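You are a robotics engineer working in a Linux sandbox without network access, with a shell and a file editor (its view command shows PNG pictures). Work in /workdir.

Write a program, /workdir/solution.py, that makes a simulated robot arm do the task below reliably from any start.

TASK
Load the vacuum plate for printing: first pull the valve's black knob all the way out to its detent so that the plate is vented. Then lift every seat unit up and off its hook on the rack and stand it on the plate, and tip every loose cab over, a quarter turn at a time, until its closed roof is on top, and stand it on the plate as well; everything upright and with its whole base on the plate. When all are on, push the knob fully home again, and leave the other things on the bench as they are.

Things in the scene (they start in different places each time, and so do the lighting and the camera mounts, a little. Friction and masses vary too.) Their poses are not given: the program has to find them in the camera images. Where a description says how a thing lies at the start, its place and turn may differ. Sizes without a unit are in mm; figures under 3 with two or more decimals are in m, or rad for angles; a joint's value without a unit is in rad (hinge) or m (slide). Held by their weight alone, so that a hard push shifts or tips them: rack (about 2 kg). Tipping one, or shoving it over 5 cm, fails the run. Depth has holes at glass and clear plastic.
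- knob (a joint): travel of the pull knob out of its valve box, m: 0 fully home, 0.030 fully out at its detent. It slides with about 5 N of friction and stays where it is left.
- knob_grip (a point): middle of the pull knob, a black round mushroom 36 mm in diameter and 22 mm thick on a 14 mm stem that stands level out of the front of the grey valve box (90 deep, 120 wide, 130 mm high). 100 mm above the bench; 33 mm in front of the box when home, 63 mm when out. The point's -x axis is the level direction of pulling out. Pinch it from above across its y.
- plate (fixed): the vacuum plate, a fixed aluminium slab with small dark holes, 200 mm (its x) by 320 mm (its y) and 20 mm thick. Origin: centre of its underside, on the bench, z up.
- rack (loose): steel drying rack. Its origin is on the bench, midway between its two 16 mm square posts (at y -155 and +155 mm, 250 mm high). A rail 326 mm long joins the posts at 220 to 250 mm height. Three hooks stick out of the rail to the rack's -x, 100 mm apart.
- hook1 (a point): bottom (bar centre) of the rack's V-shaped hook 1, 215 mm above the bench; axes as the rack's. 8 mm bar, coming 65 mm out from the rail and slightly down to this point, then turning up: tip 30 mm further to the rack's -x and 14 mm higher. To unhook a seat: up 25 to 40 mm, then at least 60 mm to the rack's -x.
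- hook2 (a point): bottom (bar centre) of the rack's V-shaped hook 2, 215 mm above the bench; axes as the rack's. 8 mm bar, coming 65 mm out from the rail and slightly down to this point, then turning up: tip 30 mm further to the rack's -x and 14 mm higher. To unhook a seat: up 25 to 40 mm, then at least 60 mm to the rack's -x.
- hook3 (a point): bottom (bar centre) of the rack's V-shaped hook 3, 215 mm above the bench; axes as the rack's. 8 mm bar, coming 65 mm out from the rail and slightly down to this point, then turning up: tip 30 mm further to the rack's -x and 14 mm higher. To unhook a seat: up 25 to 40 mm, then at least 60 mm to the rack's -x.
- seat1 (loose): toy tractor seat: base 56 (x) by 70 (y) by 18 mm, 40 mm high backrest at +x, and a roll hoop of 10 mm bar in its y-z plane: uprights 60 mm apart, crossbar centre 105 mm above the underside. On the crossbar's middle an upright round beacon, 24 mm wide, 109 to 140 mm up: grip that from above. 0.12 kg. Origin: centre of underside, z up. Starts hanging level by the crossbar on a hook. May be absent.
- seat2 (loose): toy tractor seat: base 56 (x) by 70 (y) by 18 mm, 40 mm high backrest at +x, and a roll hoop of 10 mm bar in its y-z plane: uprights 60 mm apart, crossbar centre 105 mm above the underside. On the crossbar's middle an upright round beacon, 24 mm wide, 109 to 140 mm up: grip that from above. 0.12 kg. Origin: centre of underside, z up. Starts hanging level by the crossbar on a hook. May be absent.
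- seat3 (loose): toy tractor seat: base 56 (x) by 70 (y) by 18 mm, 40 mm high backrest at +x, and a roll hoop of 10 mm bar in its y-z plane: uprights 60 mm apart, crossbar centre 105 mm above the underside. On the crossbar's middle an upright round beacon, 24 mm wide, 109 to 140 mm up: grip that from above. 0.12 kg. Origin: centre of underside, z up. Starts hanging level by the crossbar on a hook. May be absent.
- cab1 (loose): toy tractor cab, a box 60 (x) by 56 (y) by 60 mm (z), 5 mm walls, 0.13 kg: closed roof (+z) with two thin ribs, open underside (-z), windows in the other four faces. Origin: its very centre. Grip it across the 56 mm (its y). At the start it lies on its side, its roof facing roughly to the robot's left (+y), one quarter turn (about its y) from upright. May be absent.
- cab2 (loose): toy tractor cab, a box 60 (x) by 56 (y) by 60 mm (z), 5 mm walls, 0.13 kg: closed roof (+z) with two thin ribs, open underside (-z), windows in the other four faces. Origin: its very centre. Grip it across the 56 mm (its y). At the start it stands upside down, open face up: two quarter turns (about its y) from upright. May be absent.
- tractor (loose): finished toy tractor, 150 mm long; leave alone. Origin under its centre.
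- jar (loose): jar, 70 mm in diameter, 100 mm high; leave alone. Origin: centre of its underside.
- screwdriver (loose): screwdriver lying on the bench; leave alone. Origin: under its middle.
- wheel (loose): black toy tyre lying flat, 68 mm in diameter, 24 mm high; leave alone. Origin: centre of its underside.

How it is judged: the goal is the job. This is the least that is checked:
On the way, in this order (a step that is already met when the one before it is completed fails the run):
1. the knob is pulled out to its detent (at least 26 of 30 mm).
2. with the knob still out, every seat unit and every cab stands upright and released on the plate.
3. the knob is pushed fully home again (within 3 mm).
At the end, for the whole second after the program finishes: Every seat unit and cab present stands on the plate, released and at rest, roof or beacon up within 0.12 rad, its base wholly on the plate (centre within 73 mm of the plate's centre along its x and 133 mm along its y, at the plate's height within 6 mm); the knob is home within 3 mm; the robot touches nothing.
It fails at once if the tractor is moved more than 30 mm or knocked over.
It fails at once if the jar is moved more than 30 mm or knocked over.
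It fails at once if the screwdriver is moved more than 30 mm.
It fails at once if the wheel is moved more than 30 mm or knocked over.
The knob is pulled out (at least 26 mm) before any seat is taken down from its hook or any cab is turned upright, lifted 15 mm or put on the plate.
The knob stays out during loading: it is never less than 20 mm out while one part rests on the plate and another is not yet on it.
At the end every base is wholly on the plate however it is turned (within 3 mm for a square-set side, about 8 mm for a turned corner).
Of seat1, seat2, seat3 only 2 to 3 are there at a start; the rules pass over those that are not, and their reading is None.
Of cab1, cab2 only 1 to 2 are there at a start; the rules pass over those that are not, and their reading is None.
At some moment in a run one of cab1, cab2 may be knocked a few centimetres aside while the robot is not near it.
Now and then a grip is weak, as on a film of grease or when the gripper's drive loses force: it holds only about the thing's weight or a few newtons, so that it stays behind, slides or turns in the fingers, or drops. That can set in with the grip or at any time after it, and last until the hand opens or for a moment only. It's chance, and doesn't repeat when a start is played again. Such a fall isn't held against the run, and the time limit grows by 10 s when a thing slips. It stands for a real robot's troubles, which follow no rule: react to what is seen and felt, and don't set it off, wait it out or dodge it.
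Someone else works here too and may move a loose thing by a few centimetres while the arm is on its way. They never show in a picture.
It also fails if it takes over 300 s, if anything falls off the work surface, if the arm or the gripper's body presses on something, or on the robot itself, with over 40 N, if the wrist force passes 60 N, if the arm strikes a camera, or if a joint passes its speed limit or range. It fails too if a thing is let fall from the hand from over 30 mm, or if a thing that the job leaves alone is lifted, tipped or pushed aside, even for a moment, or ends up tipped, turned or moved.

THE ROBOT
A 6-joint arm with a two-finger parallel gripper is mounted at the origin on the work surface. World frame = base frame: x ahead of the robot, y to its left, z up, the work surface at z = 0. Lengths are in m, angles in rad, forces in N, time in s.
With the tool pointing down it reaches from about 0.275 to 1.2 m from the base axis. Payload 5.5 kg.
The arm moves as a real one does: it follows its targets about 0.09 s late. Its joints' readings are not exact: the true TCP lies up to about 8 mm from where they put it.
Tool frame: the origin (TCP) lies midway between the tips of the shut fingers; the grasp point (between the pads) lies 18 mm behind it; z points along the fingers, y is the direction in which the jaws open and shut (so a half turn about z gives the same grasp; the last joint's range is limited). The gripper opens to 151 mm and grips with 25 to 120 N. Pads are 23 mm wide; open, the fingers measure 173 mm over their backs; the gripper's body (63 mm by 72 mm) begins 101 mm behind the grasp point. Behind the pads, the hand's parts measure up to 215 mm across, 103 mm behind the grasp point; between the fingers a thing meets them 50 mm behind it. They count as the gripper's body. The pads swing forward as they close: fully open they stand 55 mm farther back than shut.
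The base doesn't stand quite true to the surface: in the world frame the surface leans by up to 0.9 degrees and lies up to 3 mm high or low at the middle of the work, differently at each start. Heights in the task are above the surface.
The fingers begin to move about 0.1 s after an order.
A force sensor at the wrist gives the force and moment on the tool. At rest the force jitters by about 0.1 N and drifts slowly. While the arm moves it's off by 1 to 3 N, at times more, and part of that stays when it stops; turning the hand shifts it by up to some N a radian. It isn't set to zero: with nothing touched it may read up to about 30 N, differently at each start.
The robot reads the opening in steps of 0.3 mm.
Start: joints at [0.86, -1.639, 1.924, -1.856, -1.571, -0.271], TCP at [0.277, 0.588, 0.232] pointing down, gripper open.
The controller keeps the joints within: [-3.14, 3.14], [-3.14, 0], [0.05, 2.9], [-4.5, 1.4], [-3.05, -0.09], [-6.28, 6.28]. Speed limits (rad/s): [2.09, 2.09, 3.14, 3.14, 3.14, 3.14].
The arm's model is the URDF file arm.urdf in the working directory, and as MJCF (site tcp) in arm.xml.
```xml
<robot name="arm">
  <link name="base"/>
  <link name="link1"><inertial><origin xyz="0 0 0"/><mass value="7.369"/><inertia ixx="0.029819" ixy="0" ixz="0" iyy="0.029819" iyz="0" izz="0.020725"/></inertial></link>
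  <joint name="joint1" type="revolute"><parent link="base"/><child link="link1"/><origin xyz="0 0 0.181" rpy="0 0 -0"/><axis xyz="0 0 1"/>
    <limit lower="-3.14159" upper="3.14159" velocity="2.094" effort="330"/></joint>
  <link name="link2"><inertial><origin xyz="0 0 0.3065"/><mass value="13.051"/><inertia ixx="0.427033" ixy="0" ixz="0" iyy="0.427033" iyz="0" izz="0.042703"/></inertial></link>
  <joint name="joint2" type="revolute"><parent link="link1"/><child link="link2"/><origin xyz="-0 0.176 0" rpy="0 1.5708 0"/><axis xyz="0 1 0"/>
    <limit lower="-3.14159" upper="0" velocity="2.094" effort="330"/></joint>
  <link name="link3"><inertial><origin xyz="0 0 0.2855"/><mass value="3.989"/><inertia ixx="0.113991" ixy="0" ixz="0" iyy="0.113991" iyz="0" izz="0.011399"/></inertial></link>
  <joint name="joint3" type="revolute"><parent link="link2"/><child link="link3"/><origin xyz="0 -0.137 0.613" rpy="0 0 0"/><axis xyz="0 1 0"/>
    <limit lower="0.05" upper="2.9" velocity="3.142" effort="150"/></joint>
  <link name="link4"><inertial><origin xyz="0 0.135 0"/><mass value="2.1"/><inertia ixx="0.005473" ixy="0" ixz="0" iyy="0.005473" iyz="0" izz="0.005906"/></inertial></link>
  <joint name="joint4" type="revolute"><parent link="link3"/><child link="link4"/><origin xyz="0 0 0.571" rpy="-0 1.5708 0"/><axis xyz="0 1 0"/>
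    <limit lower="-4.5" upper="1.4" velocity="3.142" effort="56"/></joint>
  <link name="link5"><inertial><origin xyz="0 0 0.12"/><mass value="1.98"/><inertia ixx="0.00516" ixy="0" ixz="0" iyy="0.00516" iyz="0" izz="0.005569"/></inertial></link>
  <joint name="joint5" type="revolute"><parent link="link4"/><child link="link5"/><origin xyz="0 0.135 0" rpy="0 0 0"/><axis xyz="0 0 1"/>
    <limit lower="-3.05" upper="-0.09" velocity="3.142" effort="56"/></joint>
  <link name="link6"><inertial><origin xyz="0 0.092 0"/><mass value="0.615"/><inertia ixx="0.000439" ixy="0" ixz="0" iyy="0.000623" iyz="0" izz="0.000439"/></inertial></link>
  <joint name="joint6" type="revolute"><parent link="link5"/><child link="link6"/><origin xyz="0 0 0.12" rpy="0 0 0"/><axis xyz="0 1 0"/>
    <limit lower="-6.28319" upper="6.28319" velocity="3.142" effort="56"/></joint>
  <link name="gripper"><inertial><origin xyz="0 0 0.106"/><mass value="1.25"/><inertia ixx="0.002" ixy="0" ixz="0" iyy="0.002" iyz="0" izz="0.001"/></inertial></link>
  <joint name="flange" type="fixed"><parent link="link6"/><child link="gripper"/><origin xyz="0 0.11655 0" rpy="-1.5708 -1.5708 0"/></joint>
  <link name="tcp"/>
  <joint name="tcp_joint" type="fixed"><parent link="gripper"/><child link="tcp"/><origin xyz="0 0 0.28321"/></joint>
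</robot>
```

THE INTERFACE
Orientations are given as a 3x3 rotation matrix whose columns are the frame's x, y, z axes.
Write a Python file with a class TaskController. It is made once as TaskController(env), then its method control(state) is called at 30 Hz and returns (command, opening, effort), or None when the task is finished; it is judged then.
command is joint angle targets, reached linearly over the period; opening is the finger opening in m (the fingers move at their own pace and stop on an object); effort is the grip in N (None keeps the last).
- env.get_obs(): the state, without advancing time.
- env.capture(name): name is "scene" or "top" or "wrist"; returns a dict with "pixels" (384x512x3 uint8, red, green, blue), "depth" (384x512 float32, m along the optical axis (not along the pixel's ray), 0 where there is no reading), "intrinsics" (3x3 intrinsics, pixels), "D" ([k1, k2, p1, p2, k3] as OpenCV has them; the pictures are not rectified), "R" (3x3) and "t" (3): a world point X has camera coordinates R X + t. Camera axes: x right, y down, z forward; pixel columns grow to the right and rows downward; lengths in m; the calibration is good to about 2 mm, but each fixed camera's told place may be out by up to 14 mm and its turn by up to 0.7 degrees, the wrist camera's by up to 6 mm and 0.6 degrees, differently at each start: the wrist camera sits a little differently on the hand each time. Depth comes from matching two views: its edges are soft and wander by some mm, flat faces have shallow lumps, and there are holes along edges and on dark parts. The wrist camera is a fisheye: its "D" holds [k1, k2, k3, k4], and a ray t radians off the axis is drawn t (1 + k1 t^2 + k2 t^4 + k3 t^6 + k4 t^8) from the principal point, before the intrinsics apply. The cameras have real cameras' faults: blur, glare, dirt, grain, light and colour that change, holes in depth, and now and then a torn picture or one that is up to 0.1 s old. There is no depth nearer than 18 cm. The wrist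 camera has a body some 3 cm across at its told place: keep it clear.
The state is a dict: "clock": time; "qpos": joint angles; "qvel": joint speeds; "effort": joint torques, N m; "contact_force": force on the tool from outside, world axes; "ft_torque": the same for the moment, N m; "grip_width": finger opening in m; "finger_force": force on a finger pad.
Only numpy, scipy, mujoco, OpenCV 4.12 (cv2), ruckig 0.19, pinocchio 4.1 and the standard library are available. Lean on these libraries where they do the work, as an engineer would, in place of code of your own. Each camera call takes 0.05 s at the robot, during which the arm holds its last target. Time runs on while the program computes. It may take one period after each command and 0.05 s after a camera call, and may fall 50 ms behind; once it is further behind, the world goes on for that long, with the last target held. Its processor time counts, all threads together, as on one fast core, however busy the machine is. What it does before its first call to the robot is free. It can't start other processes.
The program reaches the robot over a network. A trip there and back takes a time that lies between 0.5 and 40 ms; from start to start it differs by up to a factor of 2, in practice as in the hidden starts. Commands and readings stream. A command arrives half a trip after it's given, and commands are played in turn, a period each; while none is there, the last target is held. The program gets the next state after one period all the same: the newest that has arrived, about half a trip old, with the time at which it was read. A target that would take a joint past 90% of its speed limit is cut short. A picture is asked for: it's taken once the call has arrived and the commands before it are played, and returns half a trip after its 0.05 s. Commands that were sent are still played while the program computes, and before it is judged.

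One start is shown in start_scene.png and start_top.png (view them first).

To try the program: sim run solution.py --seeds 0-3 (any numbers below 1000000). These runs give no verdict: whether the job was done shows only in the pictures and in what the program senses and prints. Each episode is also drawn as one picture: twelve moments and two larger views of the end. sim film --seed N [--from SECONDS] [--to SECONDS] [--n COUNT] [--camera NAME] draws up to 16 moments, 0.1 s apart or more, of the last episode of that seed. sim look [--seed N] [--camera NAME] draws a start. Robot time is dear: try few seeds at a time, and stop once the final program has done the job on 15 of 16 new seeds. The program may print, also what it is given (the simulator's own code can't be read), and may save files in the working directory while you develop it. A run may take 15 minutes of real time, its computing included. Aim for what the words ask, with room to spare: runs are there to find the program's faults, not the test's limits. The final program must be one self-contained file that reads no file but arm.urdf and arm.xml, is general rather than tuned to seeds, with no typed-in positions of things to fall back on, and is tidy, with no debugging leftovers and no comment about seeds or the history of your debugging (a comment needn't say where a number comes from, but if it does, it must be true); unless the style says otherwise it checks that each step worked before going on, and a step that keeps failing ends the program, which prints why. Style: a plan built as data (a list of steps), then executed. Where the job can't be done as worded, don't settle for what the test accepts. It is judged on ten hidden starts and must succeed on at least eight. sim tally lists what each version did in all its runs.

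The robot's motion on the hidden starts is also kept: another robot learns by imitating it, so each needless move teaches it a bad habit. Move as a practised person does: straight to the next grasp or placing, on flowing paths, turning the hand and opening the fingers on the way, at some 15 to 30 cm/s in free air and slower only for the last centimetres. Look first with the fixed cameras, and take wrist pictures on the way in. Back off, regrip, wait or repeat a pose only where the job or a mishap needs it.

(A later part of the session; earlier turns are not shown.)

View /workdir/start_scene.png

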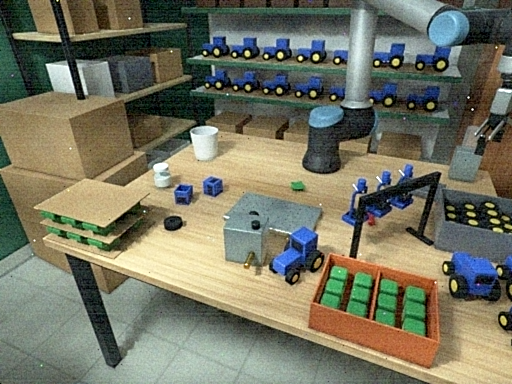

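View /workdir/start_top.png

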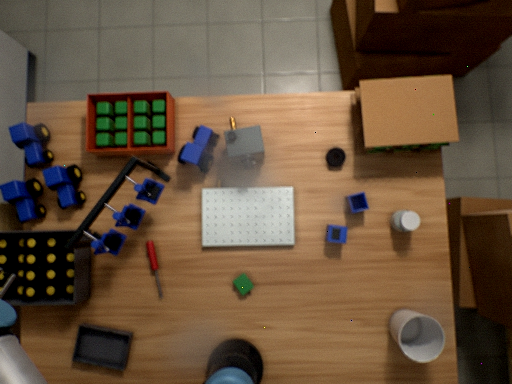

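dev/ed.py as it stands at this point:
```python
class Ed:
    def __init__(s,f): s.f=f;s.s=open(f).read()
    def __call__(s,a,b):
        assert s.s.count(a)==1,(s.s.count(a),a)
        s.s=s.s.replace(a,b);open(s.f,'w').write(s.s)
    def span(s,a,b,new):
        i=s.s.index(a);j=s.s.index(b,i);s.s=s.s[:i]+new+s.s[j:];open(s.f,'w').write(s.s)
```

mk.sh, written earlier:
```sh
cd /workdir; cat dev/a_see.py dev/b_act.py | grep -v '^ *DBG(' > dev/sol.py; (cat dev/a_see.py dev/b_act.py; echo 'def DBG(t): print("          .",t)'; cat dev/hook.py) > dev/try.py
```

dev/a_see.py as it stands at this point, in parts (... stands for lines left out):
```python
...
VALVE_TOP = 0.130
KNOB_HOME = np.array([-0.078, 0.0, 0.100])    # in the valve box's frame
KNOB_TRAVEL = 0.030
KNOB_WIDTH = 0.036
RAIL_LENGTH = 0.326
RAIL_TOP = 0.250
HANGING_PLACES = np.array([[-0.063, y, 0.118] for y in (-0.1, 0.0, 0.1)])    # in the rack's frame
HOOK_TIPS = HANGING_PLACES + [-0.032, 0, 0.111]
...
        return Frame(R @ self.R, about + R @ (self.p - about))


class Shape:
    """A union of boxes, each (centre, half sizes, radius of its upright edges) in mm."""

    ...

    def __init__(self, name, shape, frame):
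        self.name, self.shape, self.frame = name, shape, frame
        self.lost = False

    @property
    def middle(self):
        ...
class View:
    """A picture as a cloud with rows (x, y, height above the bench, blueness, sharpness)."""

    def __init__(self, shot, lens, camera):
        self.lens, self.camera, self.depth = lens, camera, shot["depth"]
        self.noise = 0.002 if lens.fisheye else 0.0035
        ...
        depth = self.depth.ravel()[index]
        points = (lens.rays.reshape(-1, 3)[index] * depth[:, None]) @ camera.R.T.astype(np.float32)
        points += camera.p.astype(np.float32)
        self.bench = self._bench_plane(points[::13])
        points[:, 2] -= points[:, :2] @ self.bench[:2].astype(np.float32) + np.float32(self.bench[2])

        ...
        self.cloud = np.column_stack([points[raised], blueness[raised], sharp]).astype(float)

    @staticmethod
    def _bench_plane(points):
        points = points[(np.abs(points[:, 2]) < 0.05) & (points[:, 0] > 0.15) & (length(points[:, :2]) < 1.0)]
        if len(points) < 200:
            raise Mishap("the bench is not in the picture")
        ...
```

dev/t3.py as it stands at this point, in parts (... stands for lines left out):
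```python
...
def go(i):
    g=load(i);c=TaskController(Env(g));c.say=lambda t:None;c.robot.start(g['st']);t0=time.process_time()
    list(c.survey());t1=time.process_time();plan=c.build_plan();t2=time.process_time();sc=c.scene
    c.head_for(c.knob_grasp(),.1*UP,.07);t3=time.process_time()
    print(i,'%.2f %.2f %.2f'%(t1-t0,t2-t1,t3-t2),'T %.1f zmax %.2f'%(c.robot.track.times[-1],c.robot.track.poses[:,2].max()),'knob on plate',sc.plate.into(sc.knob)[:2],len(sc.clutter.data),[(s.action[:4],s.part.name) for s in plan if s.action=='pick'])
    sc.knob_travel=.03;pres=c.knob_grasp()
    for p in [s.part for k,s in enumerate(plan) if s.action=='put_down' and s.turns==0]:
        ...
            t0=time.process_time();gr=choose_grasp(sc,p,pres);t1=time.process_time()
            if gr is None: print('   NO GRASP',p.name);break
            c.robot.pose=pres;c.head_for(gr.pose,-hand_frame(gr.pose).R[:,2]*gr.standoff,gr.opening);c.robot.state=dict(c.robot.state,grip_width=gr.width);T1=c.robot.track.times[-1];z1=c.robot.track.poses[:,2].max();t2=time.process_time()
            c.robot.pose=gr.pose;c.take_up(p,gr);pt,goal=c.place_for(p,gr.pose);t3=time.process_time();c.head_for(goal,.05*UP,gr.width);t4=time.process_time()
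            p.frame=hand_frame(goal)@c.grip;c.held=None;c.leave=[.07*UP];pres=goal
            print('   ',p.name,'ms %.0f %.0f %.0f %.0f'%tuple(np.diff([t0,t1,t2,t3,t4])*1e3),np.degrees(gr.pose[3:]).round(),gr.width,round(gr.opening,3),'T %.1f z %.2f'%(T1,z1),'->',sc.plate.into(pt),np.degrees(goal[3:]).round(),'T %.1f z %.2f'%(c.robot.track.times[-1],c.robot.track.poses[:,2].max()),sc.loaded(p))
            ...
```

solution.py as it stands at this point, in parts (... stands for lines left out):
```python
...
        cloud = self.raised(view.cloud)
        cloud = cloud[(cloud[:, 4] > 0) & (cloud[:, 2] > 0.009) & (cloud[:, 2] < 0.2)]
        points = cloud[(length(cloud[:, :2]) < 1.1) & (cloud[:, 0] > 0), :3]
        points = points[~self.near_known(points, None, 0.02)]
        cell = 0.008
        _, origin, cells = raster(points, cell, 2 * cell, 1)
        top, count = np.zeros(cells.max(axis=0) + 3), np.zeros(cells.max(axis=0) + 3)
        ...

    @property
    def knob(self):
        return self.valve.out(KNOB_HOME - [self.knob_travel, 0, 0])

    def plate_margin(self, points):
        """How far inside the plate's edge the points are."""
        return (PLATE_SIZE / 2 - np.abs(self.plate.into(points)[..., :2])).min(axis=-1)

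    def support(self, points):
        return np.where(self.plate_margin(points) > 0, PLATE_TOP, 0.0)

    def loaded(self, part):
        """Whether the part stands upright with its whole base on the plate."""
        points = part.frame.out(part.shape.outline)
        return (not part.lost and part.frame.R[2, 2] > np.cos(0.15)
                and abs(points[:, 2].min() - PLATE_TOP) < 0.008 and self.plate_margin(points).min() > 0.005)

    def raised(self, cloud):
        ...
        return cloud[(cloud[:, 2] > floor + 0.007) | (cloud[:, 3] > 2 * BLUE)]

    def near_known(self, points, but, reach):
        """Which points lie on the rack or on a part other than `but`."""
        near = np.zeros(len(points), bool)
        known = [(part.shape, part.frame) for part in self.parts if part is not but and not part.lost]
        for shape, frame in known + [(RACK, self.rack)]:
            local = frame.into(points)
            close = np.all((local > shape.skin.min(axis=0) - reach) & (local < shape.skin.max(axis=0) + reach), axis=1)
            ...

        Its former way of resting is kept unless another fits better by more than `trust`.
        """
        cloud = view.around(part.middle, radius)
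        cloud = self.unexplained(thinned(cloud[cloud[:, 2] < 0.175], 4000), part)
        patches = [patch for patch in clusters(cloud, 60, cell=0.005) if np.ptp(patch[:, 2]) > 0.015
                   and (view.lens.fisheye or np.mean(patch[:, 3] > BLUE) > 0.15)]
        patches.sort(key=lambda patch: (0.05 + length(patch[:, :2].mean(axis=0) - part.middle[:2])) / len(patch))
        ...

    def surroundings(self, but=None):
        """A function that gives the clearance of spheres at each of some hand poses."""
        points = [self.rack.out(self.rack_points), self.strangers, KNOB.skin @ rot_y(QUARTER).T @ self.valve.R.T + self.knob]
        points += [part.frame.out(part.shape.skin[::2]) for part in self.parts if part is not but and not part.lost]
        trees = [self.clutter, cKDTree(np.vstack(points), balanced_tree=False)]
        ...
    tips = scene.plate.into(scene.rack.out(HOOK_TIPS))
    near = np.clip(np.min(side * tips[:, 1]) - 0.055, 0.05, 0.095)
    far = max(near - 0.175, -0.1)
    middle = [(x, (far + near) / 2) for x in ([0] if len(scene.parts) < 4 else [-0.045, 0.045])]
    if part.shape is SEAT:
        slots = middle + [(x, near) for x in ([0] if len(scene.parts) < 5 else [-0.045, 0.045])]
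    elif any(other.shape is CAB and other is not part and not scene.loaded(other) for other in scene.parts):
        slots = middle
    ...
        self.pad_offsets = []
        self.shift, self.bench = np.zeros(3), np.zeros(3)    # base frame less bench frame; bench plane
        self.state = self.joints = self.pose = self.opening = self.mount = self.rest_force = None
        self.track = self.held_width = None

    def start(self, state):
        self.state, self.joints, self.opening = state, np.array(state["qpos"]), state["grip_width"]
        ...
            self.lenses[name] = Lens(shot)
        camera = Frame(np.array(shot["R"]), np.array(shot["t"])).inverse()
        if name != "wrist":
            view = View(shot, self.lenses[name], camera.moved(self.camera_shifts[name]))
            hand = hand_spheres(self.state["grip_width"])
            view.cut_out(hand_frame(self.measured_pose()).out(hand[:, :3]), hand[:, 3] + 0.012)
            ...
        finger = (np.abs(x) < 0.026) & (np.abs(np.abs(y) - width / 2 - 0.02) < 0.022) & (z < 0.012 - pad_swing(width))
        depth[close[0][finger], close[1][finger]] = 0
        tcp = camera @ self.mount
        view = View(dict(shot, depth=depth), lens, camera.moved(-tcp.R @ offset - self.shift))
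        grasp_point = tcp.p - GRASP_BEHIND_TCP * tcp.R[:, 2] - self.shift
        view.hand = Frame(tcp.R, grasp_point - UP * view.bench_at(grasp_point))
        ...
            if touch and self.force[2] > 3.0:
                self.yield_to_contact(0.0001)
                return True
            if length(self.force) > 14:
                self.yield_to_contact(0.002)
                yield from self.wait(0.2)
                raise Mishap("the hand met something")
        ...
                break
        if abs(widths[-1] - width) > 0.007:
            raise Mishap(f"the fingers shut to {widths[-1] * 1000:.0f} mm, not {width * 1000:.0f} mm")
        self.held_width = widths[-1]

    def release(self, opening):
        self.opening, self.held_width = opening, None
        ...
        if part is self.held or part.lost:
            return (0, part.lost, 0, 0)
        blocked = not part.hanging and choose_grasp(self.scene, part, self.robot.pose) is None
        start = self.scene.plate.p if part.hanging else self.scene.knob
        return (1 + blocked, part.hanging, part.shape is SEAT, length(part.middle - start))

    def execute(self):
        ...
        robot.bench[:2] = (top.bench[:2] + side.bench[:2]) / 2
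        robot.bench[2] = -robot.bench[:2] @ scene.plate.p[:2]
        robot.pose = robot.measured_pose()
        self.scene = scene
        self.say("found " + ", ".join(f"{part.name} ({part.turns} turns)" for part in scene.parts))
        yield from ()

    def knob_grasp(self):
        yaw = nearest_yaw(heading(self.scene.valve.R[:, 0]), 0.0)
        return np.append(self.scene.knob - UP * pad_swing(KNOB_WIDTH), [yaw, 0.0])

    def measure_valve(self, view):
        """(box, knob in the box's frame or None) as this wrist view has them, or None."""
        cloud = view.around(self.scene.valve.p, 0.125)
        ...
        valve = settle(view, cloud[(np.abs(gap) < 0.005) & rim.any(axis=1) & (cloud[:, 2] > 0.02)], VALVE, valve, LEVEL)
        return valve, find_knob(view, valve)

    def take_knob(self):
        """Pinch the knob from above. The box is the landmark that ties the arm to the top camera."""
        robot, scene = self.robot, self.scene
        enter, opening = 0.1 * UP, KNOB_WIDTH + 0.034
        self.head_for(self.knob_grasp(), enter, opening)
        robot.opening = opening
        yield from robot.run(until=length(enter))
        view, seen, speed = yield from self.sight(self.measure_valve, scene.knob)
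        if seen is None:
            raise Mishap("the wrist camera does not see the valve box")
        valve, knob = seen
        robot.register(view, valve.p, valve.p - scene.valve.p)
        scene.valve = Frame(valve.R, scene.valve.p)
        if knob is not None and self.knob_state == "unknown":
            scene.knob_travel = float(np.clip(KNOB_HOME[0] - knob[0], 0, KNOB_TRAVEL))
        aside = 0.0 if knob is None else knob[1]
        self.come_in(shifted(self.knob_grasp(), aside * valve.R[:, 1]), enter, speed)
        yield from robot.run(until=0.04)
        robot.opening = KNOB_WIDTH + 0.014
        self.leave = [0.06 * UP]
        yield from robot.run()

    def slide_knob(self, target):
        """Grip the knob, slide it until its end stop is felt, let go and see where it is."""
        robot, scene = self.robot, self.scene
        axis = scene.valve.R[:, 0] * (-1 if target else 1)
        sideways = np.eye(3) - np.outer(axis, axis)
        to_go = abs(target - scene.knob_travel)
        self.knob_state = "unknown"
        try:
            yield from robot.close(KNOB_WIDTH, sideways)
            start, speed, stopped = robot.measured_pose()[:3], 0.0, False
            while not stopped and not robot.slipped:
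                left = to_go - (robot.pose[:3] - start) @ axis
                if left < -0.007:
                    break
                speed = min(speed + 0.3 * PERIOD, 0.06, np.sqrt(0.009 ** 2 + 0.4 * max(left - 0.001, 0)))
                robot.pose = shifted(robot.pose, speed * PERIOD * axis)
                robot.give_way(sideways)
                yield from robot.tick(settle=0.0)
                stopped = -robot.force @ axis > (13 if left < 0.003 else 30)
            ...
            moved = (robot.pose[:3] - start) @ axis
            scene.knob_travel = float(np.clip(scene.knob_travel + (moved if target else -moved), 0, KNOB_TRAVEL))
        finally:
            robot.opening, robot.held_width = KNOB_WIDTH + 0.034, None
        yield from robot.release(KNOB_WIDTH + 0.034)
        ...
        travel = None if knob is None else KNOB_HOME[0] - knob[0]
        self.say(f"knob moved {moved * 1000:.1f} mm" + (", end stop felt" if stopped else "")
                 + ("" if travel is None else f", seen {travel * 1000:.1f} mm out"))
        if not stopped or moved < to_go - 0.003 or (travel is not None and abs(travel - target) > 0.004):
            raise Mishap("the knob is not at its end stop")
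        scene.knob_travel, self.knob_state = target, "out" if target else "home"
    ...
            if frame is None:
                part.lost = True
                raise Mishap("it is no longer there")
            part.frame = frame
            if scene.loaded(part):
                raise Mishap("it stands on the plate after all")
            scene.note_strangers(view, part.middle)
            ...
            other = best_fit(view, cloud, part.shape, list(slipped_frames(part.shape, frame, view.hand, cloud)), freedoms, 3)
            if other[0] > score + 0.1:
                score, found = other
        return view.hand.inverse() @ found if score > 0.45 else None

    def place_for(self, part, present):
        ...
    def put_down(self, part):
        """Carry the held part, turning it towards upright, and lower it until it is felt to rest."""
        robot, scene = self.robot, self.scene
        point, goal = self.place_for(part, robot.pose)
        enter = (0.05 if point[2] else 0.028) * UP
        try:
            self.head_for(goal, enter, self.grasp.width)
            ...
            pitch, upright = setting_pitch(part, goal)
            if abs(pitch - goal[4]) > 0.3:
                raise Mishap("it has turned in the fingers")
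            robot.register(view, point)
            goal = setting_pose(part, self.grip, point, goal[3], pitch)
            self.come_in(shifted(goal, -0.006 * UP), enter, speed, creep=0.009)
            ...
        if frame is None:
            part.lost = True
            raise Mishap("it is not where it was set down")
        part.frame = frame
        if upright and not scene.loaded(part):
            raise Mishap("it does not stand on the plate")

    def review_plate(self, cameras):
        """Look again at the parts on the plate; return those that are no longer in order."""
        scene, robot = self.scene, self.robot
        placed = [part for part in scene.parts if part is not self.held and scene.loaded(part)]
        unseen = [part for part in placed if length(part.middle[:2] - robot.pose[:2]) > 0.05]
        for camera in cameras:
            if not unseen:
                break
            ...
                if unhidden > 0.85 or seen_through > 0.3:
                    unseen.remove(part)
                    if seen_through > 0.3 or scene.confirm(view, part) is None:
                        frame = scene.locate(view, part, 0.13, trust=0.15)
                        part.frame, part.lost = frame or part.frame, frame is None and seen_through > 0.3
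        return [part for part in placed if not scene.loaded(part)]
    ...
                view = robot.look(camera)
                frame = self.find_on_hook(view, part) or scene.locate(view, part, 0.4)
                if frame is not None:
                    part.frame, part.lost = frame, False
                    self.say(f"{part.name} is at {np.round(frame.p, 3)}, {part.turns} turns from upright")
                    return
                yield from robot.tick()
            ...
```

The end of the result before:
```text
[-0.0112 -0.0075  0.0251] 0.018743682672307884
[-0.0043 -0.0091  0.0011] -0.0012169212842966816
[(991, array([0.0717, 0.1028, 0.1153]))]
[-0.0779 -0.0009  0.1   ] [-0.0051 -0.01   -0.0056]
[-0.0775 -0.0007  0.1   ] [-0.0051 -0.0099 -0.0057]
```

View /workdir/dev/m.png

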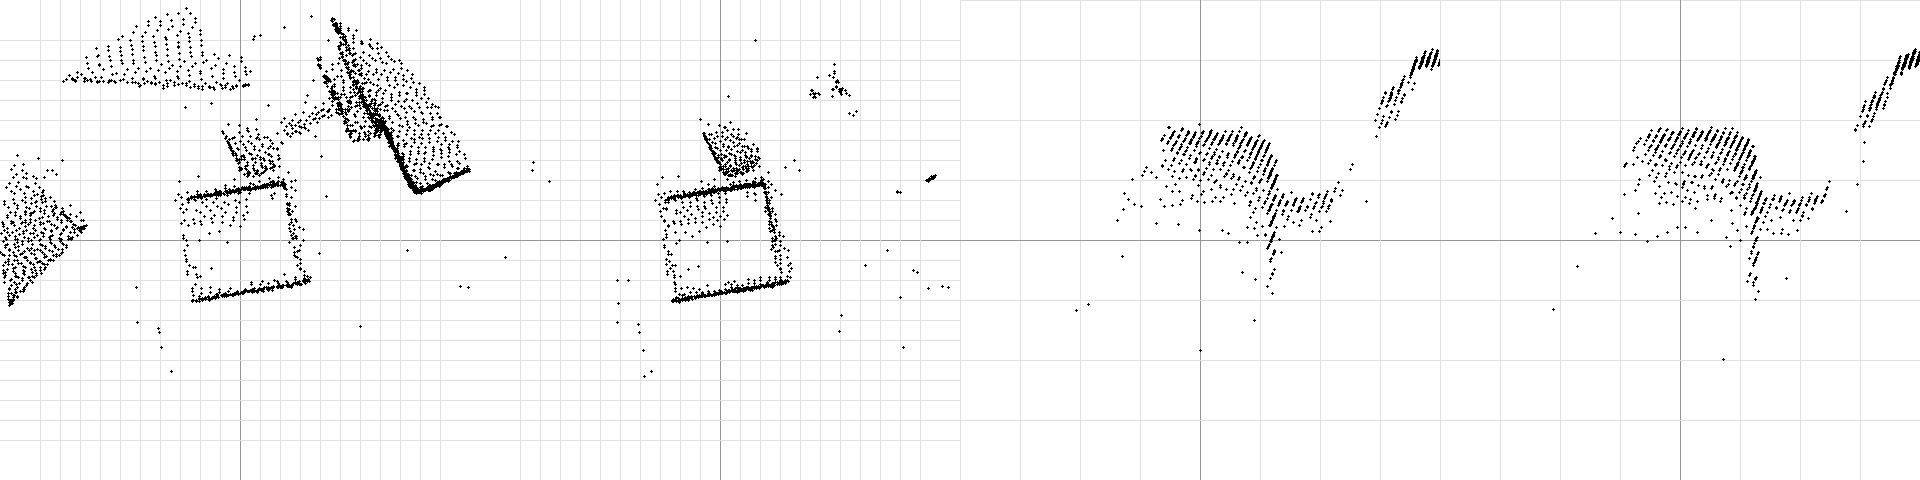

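```bash
cd /workdir/dev; python3 - <<'E'
from ed import Ed
R=Ed('a_see.py')
R("    def __init__(self, shot, lens, camera):","    def __init__(self, shot, lens, camera, plate=None):")
R("self._bench_plane(points[::13])","self._bench_plane(points[::13], plate)")
R('''    def _bench_plane(points):
''','''    def _bench_plane(points, plate):
        if plate is not None:
            points = points - UP * PLATE_TOP * (plate_margin(plate, points) > 0)[:, None]
''')
R('''class Shape:''','''def plate_margin(plate, points):
    """How far inside the plate's edge the points are."""
    return (PLATE_SIZE / 2 - np.abs(plate.into(points)[..., :2])).min(axis=-1)


class Shape:''')
R('''        self.lost = False
''','''        self.lost = False         # its place is not known
        self.doubtful = False     # it has fallen, and has not been seen from close by since
''')
R=Ed('b_act.py')
R('''        """How far inside the plate's edge the points are."""
        return (PLATE_SIZE / 2 - np.abs(self.plate.into(points)[..., :2])).min(axis=-1)
''','''        return plate_margin(self.plate, points)

    def knob_grasp(self, travel):
        """The hand's pose for pinching the knob when it is this far out."""
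        point = self.valve.out(KNOB_HOME - [travel, 0, pad_swing(KNOB_WIDTH)])
        return np.append(point, [heading(self.valve.R[:, 0]), 0.0])

    def room_at_knob(self, points):
        """How far the points stay from the hand when it comes down on the pulled knob."""
        hand = hand_spheres(KNOB_OPENING)
        centres = hand_frame(self.knob_grasp(KNOB_TRAVEL)).out(hand[:, :3])
        offsets = points[:, None] - centres
        offsets[..., 2] = np.minimum(offsets[..., 2], 0)
        return np.min(length(offsets) - hand[:, 3])
''')
R('''        return self.valve.out(KNOB_HOME - [self.knob_travel, 0, 0])
''','''        return self.valve @ Frame(rot_y(QUARTER), KNOB_HOME - [self.knob_travel, 0, 0])
''')
R("KNOB.skin @ rot_y(QUARTER).T @ self.valve.R.T + self.knob]","self.knob.out(KNOB.skin)]")
R("known + [(RACK, self.rack)]:","known + [(RACK, self.rack), (KNOB, self.knob)]:")
R("Which points lie on the rack or on a part","Which points lie on the rack, on the knob or on a part")
R('''        points = points[~self.near_known(points, None, 0.02)]
''','''        points = points[~self.near_known(points, None, 0.02) | (VALVE.distance(self.valve.into(points)) < 0.005)]
''')
R("else self.scene.knob\n","else self.scene.knob.p\n")
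R('''        """Whether the part stands upright with its whole base on the plate."""''','''        """Whether the part stands upright, its whole base on the plate and clear of the knob."""''')
R('''        return (not part.lost and part.frame.R[2, 2] > np.cos(0.15)
                and abs(points[:, 2].min() - PLATE_TOP) < 0.008 and self.plate_margin(points).min() > 0.005)''',
'''        return (not part.lost and not part.doubtful and part.frame.R[2, 2] > np.cos(0.15)
                and abs(points[:, 2].min() - PLATE_TOP) < 0.008 and self.plate_margin(points).min() > 0.005
                and self.room_at_knob(points) > 0)''')
R('''            return min(room, scene.plate_margin(set_at(pose, load[:, :3])).min() - 0.008) if final else room
''','''            points = set_at(pose, load[:, :3])[0]
            if final and room > TIGHT:
                room = min(room, scene.plate_margin(points).min() - 0.008, scene.room_at_knob(points) - 0.005)
            return room
''')
R('''    middle = [(x, (far + near) / 2) for x in ([0] if len(scene.parts) < 4 else [-0.045, 0.045])]
''','''    pair = np.array([0.045, -0.045]) * np.sign(scene.plate.into(scene.valve.p)[0])    # the valve's side first
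    middle = [(x, (far + near) / 2) for x in ([0] if len(scene.parts) < 4 else pair)]
''')
R("([0] if len(scene.parts) < 5 else [-0.045, 0.045])","([0] if len(scene.parts) < 5 else pair)")
R('''        cloud = view.around(part.middle, radius)
        cloud = self.unexplained(thinned(cloud[cloud[:, 2] < 0.175], 4000), part)
''','''        cloud = self.raised(view.around(part.middle, radius))
        cloud = cloud[cloud[:, 2] < PLATE_TOP + (0.085 if part.shape is CAB else 0.155)]
        cloud = self.unexplained(thinned(cloud, int(3000 * (radius / 0.12) ** 1.5)), part)
''')
# robot
R("        self.track = self.held_width = None\n","        self.track = self.held_width = self.plate = None\n        self.faltered = False\n")
R("camera.moved(self.camera_shifts[name]))","camera.moved(self.camera_shifts[name]), self.plate)")
R("camera.moved(-tcp.R @ offset - self.shift))","camera.moved(-tcp.R @ offset - self.shift), self.plate)")
R('''            if length(self.force) > 14:
''','''            if self.held_width is not None and self.grip_is_weak and not self.faltered:
                self.faltered = True
                raise Mishap("the grip faltered")
            if length(self.force) > 11:
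''')
R("        self.held_width = widths[-1]\n","        self.held_width, self.faltered = widths[-1], False\n")
R('''        if weak:
''','''        if weak:
            robot.faltered = True
''')
R("        self.scene = scene\n","        self.scene, robot.plate = scene, scene.plate\n")
R.span("    def knob_grasp(self):","    def measure_valve",'')
R.span("    def take_knob(self):","    def slide_knob",'''    def take_knob(self):
        """Bring the fingers round the knob. Its box is the landmark that ties the arm to the top camera."""
        robot, scene = self.robot, self.scene
        enter = 0.1 * UP
        self.head_for(scene.knob_grasp(scene.knob_travel), enter, KNOB_OPENING)
        yield from robot.run(until=robot.track.distance_left - 0.03)
        robot.opening = KNOB_OPENING
        if self.knob_state != "out":
            yield from robot.run(until=length(enter))
            view, seen, speed = yield from self.sight(self.measure_valve, scene.knob.p)
            if seen is None:
                raise Mishap("the wrist camera does not see the valve box")
            valve, knob = seen
            robot.register(view, valve.p, valve.p - scene.valve.p)
            scene.valve = Frame(valve.R, scene.valve.p)
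            if knob is not None and self.knob_state == "unknown":
                scene.knob_travel = float(np.clip(KNOB_HOME[0] - knob[0], 0, KNOB_TRAVEL))
            self.knob_bench = robot.bench[2]
            self.come_in(scene.knob_grasp(scene.knob_travel), enter, speed)
        self.leave = [0.06 * UP]
        yield from robot.run()

    def centre_on_knob(self):
        """The knob is fixed and the arm is stiff: make sure, at rest, that it is midway between the pads."""
        robot, scene = self.robot, self.scene
        view = robot.look("wrist")
        knob = find_knob(view, scene.valve)
        if knob is None:
            return
        error = (scene.valve.out(knob) - scene.knob.p) * [1, 1, 0]
        DBG(f"knob error {error.round(4)} bench {robot.bench_change(view, scene.knob.p):.4f}")
        robot.register(view, scene.knob.p, error)
        goal = scene.knob_grasp(scene.knob_travel)
        x, y, z = np.abs(scene.valve.R.T @ (goal[:3] - robot.pose[:3]))
        if y > 0.0012 or max(x, z) > 0.004:
            robot.follow(lay_path(robot.pose, goal))
            yield from robot.run()

''')
R("            self.knob_bench = robot.bench[2]\n","")
R('''        self.knob_state = "unknown"
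        try:''','''        yield from self.centre_on_knob()
        self.knob_state = "unknown"
        try:''')
R.s=R.s.replace("KNOB_WIDTH + 0.034","KNOB_OPENING")
R('''        if not stopped or moved < to_go - 0.003 or (travel is not None and abs(travel - target) > 0.004):''',
'''        seen_short = travel is not None and (target - travel if target else travel) > 0.004
        if not stopped or moved < to_go - 0.003 or seen_short:''')
R("            part.frame = frame\n            if scene.loaded(part):","            part.frame, part.doubtful = frame, False\n            if scene.loaded(part):")
R("part.frame, part.lost = frame, False\n                    self.say","part.frame, part.lost, part.doubtful = frame, False, part.shape is CAB\n                    self.say")
R("        part.frame = frame\n        if upright and","        part.frame, part.doubtful = frame, False\n        if upright and")
R('''        return view.hand.inverse() @ found if score > 0.45 else None''','''        unmoved = length(found.p - frame.p) < 0.006 and np.trace(found.R @ frame.R.T) > 2.99
        return view.hand.inverse() @ found if score > (0.5 if unmoved else 0.7) else None''')
R.span("        point, goal = self.place_for(part, robot.pose)\n","            robot.register(view, point)",'''        resumed, self.just_taken = not self.just_taken, False
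        if resumed:
            self.grip = self.measure_grip(robot.look("wrist")) or self.grip
        point, goal = self.place_for(part, robot.pose)
        enter = (0.08 if point[2] or resumed else 0.028) * UP
        try:
            self.leave = self.way_out(part, 0.07 if resumed else 0.04)
            self.head_for(goal, enter, self.grasp.width)
            if not resumed:
                yield from self.lift_off(part)
            yield from robot.run(until=length(enter))
            view, grip, speed = yield from self.sight(self.measure_grip, point)
            self.grip = grip or self.grip
            if grip and point[2] and self.place_is_taken(view, part, goal):
                robot.track = None
                raise Mishap("something has come into its place")
            part.frame = hand_frame(goal) @ self.grip
            pitch, upright = setting_pitch(part, goal)
            if abs(pitch - goal[4]) > 0.3:
                raise Mishap("it has turned in the fingers")
''')
R("creep=0.009 if grip else 0.035)\n            yield from robot.run(until=0.035)\n","creep=0.009 if grip else 0.06)\n            yield from robot.run(until=0.035 if grip else 0.06)\n")
R('''    def lift_off(self, part, goal, enter):
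        """Start to carry the part; if the grip is felt to fail meanwhile, lower it again and let go."""
        robot = self.robot
        origin, just_taken = robot.pose, self.just_taken
        self.just_taken, self.leave = False, self.way_out(part)
        self.head_for(goal, enter, self.grasp.width)
        if not just_taken:
            return
''','''    def place_is_taken(self, view, part, goal):
        """Whether the view shows something new where the held part is about to come down."""
        part.frame = view.hand @ self.grip
        self.scene.note_strangers(view, goal[:3])
        strangers = self.scene.strangers[self.scene.strangers[:, 2] < 0.09]
        outline = (hand_frame(goal) @ self.grip).out(part.shape.outline)
        return np.sum(cKDTree(outline[:, :2]).query(strangers[:, :2])[0] < 0.008) > 20

    def lift_off(self, part):
        """Start to carry the part; if the grip is felt to fail meanwhile, lower it again and let go."""
        robot = self.robot
        origin = robot.pose
''')
R("    def way_out(self, part):","    def way_out(self, part, lift):")
R("            return [0.04 * UP]\n        return [max","            return [max(min(lift, 0.2 - part.middle[2]), 0.005) * UP]\n        return [max")
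R('''        unseen = [part for part in placed if length(part.middle[:2] - robot.pose[:2]) > 0.05]
''','''        unseen = [part for part in scene.parts if (part in placed or part.shape is CAB and not part.lost)
                  and length(part.middle[:2] - robot.pose[:2]) > 0.05]
''')
R("scene.locate(view, part, 0.13, trust=0.15)",'scene.locate(view, part, 0.14, trust=0.07 if camera == "top" else 0.3)')
R('"""Look again at the parts on the plate; return those that are no longer in order."""','"""Look again at the cabs and at the plate; return the parts that were in order and are not now."""')
R('''        DBG(f"touched {touched}''','''        DBG(f"place {scene.plate.into(point).round(3)} {np.degrees(goal[3:]).round()}")
        DBG(f"touched {touched}''')
R=Ed('a_see.py')
R("KNOB_WIDTH = 0.036\n","KNOB_WIDTH = 0.036\nKNOB_OPENING = 0.064\n")
R=Ed('t3.py')
R.s=R.s.replace("c.knob_grasp()","sc.knob_grasp(sc.knob_travel)").replace("into(sc.knob)","into(sc.knob.p)")
R("c.take_up(p,gr);","c.take_up(p,gr);c.leave=c.way_out(p,.04);")
R("c.head_for(goal,.05*UP","c.head_for(goal,.08*UP")
E
cd ..; sh dev/mk.sh; OMP_NUM_THREADS=1 python3 dev/t3.py > dev/o3.txt; grep -B3 -E "MISHAP|NO GR|Error" dev/o3.txt| cut -c1-170; grep -A7 -E "^(0|5|6|11|12|13) " dev/o3.txt | cut -c1-150
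```

```text
0 0.49 0.01 0.02 T 4.3 zmax 0.28 knob on plate [-0.107  0.094] 14091 [('pick', 'cab 1'), ('pick', 'seat 1'), ('pick', 'seat 2')]
    cab 1 ms 7 20 14 21 [-112.  -45.] 0.056 0.08 T 2.7 z 0.14 -> [-0.    -0.008  0.02 ] [-91.  45.] T 2.7 z 0.14 True
    seat 1 ms 7 15 11 33 [-113.    0.] 0.024 0.048 T 2.8 z 0.34 -> [-0.    -0.095  0.02 ] [-91.   0.] T 2.1 z 0.29 True
    seat 2 ms 7 10 21 99 [-111.    0.] 0.024 0.048 T 2.4 z 0.34 -> [0.    0.066 0.02 ] [-91.   0.] T 3.3 z 0.32 True
1 0.52 0.03 0.03 T 4.2 zmax 0.29 knob on plate [ 0.223 -0.124] 13752 [('pick', 'cab 2'), ('pick', 'cab 2'), ('pick', 'cab 1'), ('pick', 'seat 1'), ('p
    cab 2 ms 9 19 18 17 [-41. -45.] 0.056 0.08 T 2.4 z 0.14 -> [ 0.174 -0.359  0.   ] [-18.  45.] T 2.4 z 0.12 False
    cab 2 ms 7 12 19 24 [-18. -45.] 0.056 0.08 T 2.7 z 0.11 -> [-0.045  0.008  0.02 ] [ 1. 45.] T 3.0 z 0.14 True
    cab 1 ms 14 13 11 16 [-52. -34.] 0.056 0.08 T 2.9 z 0.13 -> [-0.   -0.08  0.02] [-89.  56.] T 2.7 z 0.14 True
--
5 0.35 0.04 0.01 T 3.7 zmax 0.29 knob on plate [-0.117  0.069] 14117 [('pick', 'cab 2'), ('pick', 'cab 2'), ('pick', 'cab 1'), ('pick', 'seat 1'), ('p
    cab 2 ms 5 10 10 9 [-57. -45.] 0.056 0.08 T 2.4 z 0.14 -> [-0.191  0.292  0.   ] [-34.  45.] T 2.4 z 0.12 False
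    cab 2 ms 3 7 8 92 [-34. -45.] 0.056 0.08 T 2.7 z 0.11 -> [ 0.045 -0.008  0.02 ] [-90.  45.] T 3.4 z 0.19 True
    cab 1 ms 56 16 27 11 [-50.   0.] 0.056 0.08 T 2.5 z 0.14 -> [0.104 0.254 0.   ] [-96.   0.] T 1.6 z 0.12 False
    cab 1 ms 6 13 13 19 [-96. -45.] 0.056 0.08 T 2.2 z 0.11 -> [0.   0.08 0.02] [-90.  45.] T 2.5 z 0.14 True
    seat 1 ms 6 14 21 33 [-98.   0.] 0.024 0.048 T 2.8 z 0.34 -> [-0.    -0.095  0.02 ] [-90.   0.] T 1.9 z 0.29 True
    seat 2 ms 6 10 13 87 [-99.   0.] 0.024 0.048 T 2.0 z 0.34 -> [-0.045 -0.008  0.02 ] [-90.   0.] T 2.6 z 0.32 True
6 0.48 0.01 0.02 T 3.9 zmax 0.29 knob on plate [0.123 0.011] 14006 [('pick', 'cab 1'), ('pick', 'cab 1'), ('pick', 'seat 1'), ('pick', 'seat 2')]
    cab 1 ms 6 10 14 8 [-43. -45.] 0.056 0.08 T 2.6 z 0.14 -> [ 0.151 -0.33   0.   ] [-89.  45.] T 2.4 z 0.12 False
    cab 1 ms 3 7 5 7 [-89. -45.] 0.056 0.08 T 2.7 z 0.11 -> [-0.   -0.08  0.02] [-87.  45.] T 2.7 z 0.14 True
    seat 1 ms 3 9 5 12 [-84.   0.] 0.024 0.048 T 3.2 z 0.34 -> [0.    0.008 0.02 ] [-87.   0.] T 2.4 z 0.29 True
    seat 2 ms 3 5 5 13 [-82.   0.] 0.024 0.048 T 2.6 z 0.34 -> [-0.     0.095  0.02 ] [-87.   0.] T 2.1 z 0.29 True
7 0.32 0.00 0.01 T 4.3 zmax 0.29 knob on plate [-0.134  0.206] 14277 [('pick', 'cab 1'), ('pick', 'seat 1'), ('pick', 'seat 2')]
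    cab 1 ms 4 9 7 11 [-79. -45.] 0.056 0.08 T 2.2 z 0.12 -> [-0.    0.08  0.02] [-92.  45.] T 2.6 z 0.14 True
    seat 1 ms 5 10 7 17 [-108.    0.] 0.024 0.048 T 2.7 z 0.34 -> [-0.    -0.008  0.02 ] [-92.   0.] T 1.9 z 0.29 True
--
11 0.63 0.02 0.05 T 4.6 zmax 0.29 knob on plate [ 0.164 -0.257] 14111 [('pick', 'cab 2'), ('pick', 'cab 1'), ('pick', 'cab 1'), ('pick', 'seat 2'), ('
    cab 2 ms 18 15 14 32 [-79. -45.] 0.056 0.07 T 2.1 z 0.12 -> [ 0.045 -0.025  0.02 ] [-90.  45.] T 2.7 z 0.14 True
    cab 1 ms 54 18 71 22 [-244.  -45.] 0.056 0.08 T 4.0 z 0.12 -> [-0.065 -0.433  0.   ] [-267.   45.] T 2.3 z 0.12 False
    cab 1 ms 6 13 57 28 [-267.  -45.] 0.056 0.08 T 2.7 z 0.11 -> [-0.   -0.1   0.02] [-90.  45.] T 3.5 z 0.14 True
    seat 2 ms 4 12 14 31 [-82.   0.] 0.024 0.048 T 2.5 z 0.34 -> [-0.045 -0.025  0.02 ] [-90.   0.] T 1.8 z 0.29 True
    seat 3 ms 7 11 13 21 [-83.   0.] 0.024 0.048 T 2.0 z 0.34 -> [0.045 0.05  0.02 ] [-90.   0.] T 1.9 z 0.29 True
    seat 1 ms 7 10 11 66 [-85.   0.] 0.024 0.048 T 1.8 z 0.34 -> [-0.045  0.05   0.02 ] [-90.   0.] T 2.5 z 0.32 True
12 0.60 0.03 0.03 T 4.5 zmax 0.30 knob on plate [-0.124  0.172] 14182 [('pick', 'cab 2'), ('pick', 'cab 2'), ('pick', 'cab 1'), ('pick', 'seat 1'), ('
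    cab 2 ms 10 15 57 16 [  8. -45.] 0.056 0.08 T 1.9 z 0.12 -> [-0.101  0.317  0.   ] [ 8. 45.] T 2.3 z 0.12 False
    cab 2 ms 7 13 16 171 [  8. -45.] 0.056 0.08 T 2.7 z 0.11 -> [-0.045 -0.008  0.02 ] [-2. 45.] T 3.1 z 0.19 True
    cab 1 ms 19 18 16 28 [-49. -34.] 0.056 0.08 T 2.7 z 0.13 -> [-0.    0.08  0.02] [-92.  56.] T 2.5 z 0.14 True
    seat 1 ms 7 15 14 37 [-99.   0.] 0.024 0.048 T 2.9 z 0.34 -> [ 0.045 -0.008  0.02 ] [-92.   0.] T 2.0 z 0.29 True
    seat 2 ms 9 11 15 33 [-88.   0.] 0.024 0.048 T 2.2 z 0.34 -> [-0.045 -0.095  0.02 ] [-92.   0.] T 1.9 z 0.29 True
    seat 3 ms 6 10 13 28 [-89.   0.] 0.024 0.048 T 2.2 z 0.34 -> [ 0.045 -0.095  0.02 ] [-92.   0.] T 1.9 z 0.29 True
13 0.54 0.02 0.03 T 4.3 zmax 0.29 knob on plate [ 0.118 -0.007] 14103 [('pick', 'cab 2'), ('pick', 'cab 2'), ('pick', 'cab 1'), ('pick', 'seat 1'), ('
    cab 2 ms 15 15 37 22 [-33. -39.] 0.056 0.08 T 2.4 z 0.12 -> [-0.05  -0.268  0.   ] [13. 51.] T 2.4 z 0.12 False
    cab 2 ms 7 16 22 33 [ 13. -45.] 0.056 0.08 T 2.8 z 0.11 -> [-0.045  0.008  0.02 ] [91. 45.] T 2.8 z 0.14 True
    cab 1 ms 13 16 13 25 [103.  39.] 0.056 0.08 T 2.1 z 0.12 -> [-0.   -0.08  0.02] [ 91. -51.] T 2.6 z 0.14 True
    seat 1 ms 6 29 23 34 [66.  0.] 0.024 0.048 T 3.4 z 0.34 -> [-0.     0.095  0.02 ] [91.  0.] T 2.4 z 0.29 True
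    seat 2 ms 7 12 94 121 [75.  0.] 0.024 0.048 T 2.7 z 0.34 -> [ 0.025 -0.     0.02 ] [1. 0.] T 3.6 z 0.32 True
14 0.53 0.01 0.02 T 4.1 zmax 0.29 knob on plate [ 0.136 -0.088] 13801 [('pick', 'cab 1'), ('pick', 'cab 1'), ('pick', 'seat 1'), ('pick', 'seat 2')]
    cab 1 ms 10 21 10 12 [ -3. -45.] 0.056 0.08 T 2.5 z 0.14 -> [ 0.054 -0.293  0.   ] [-3. 45.] T 2.3 z 0.12 False
```

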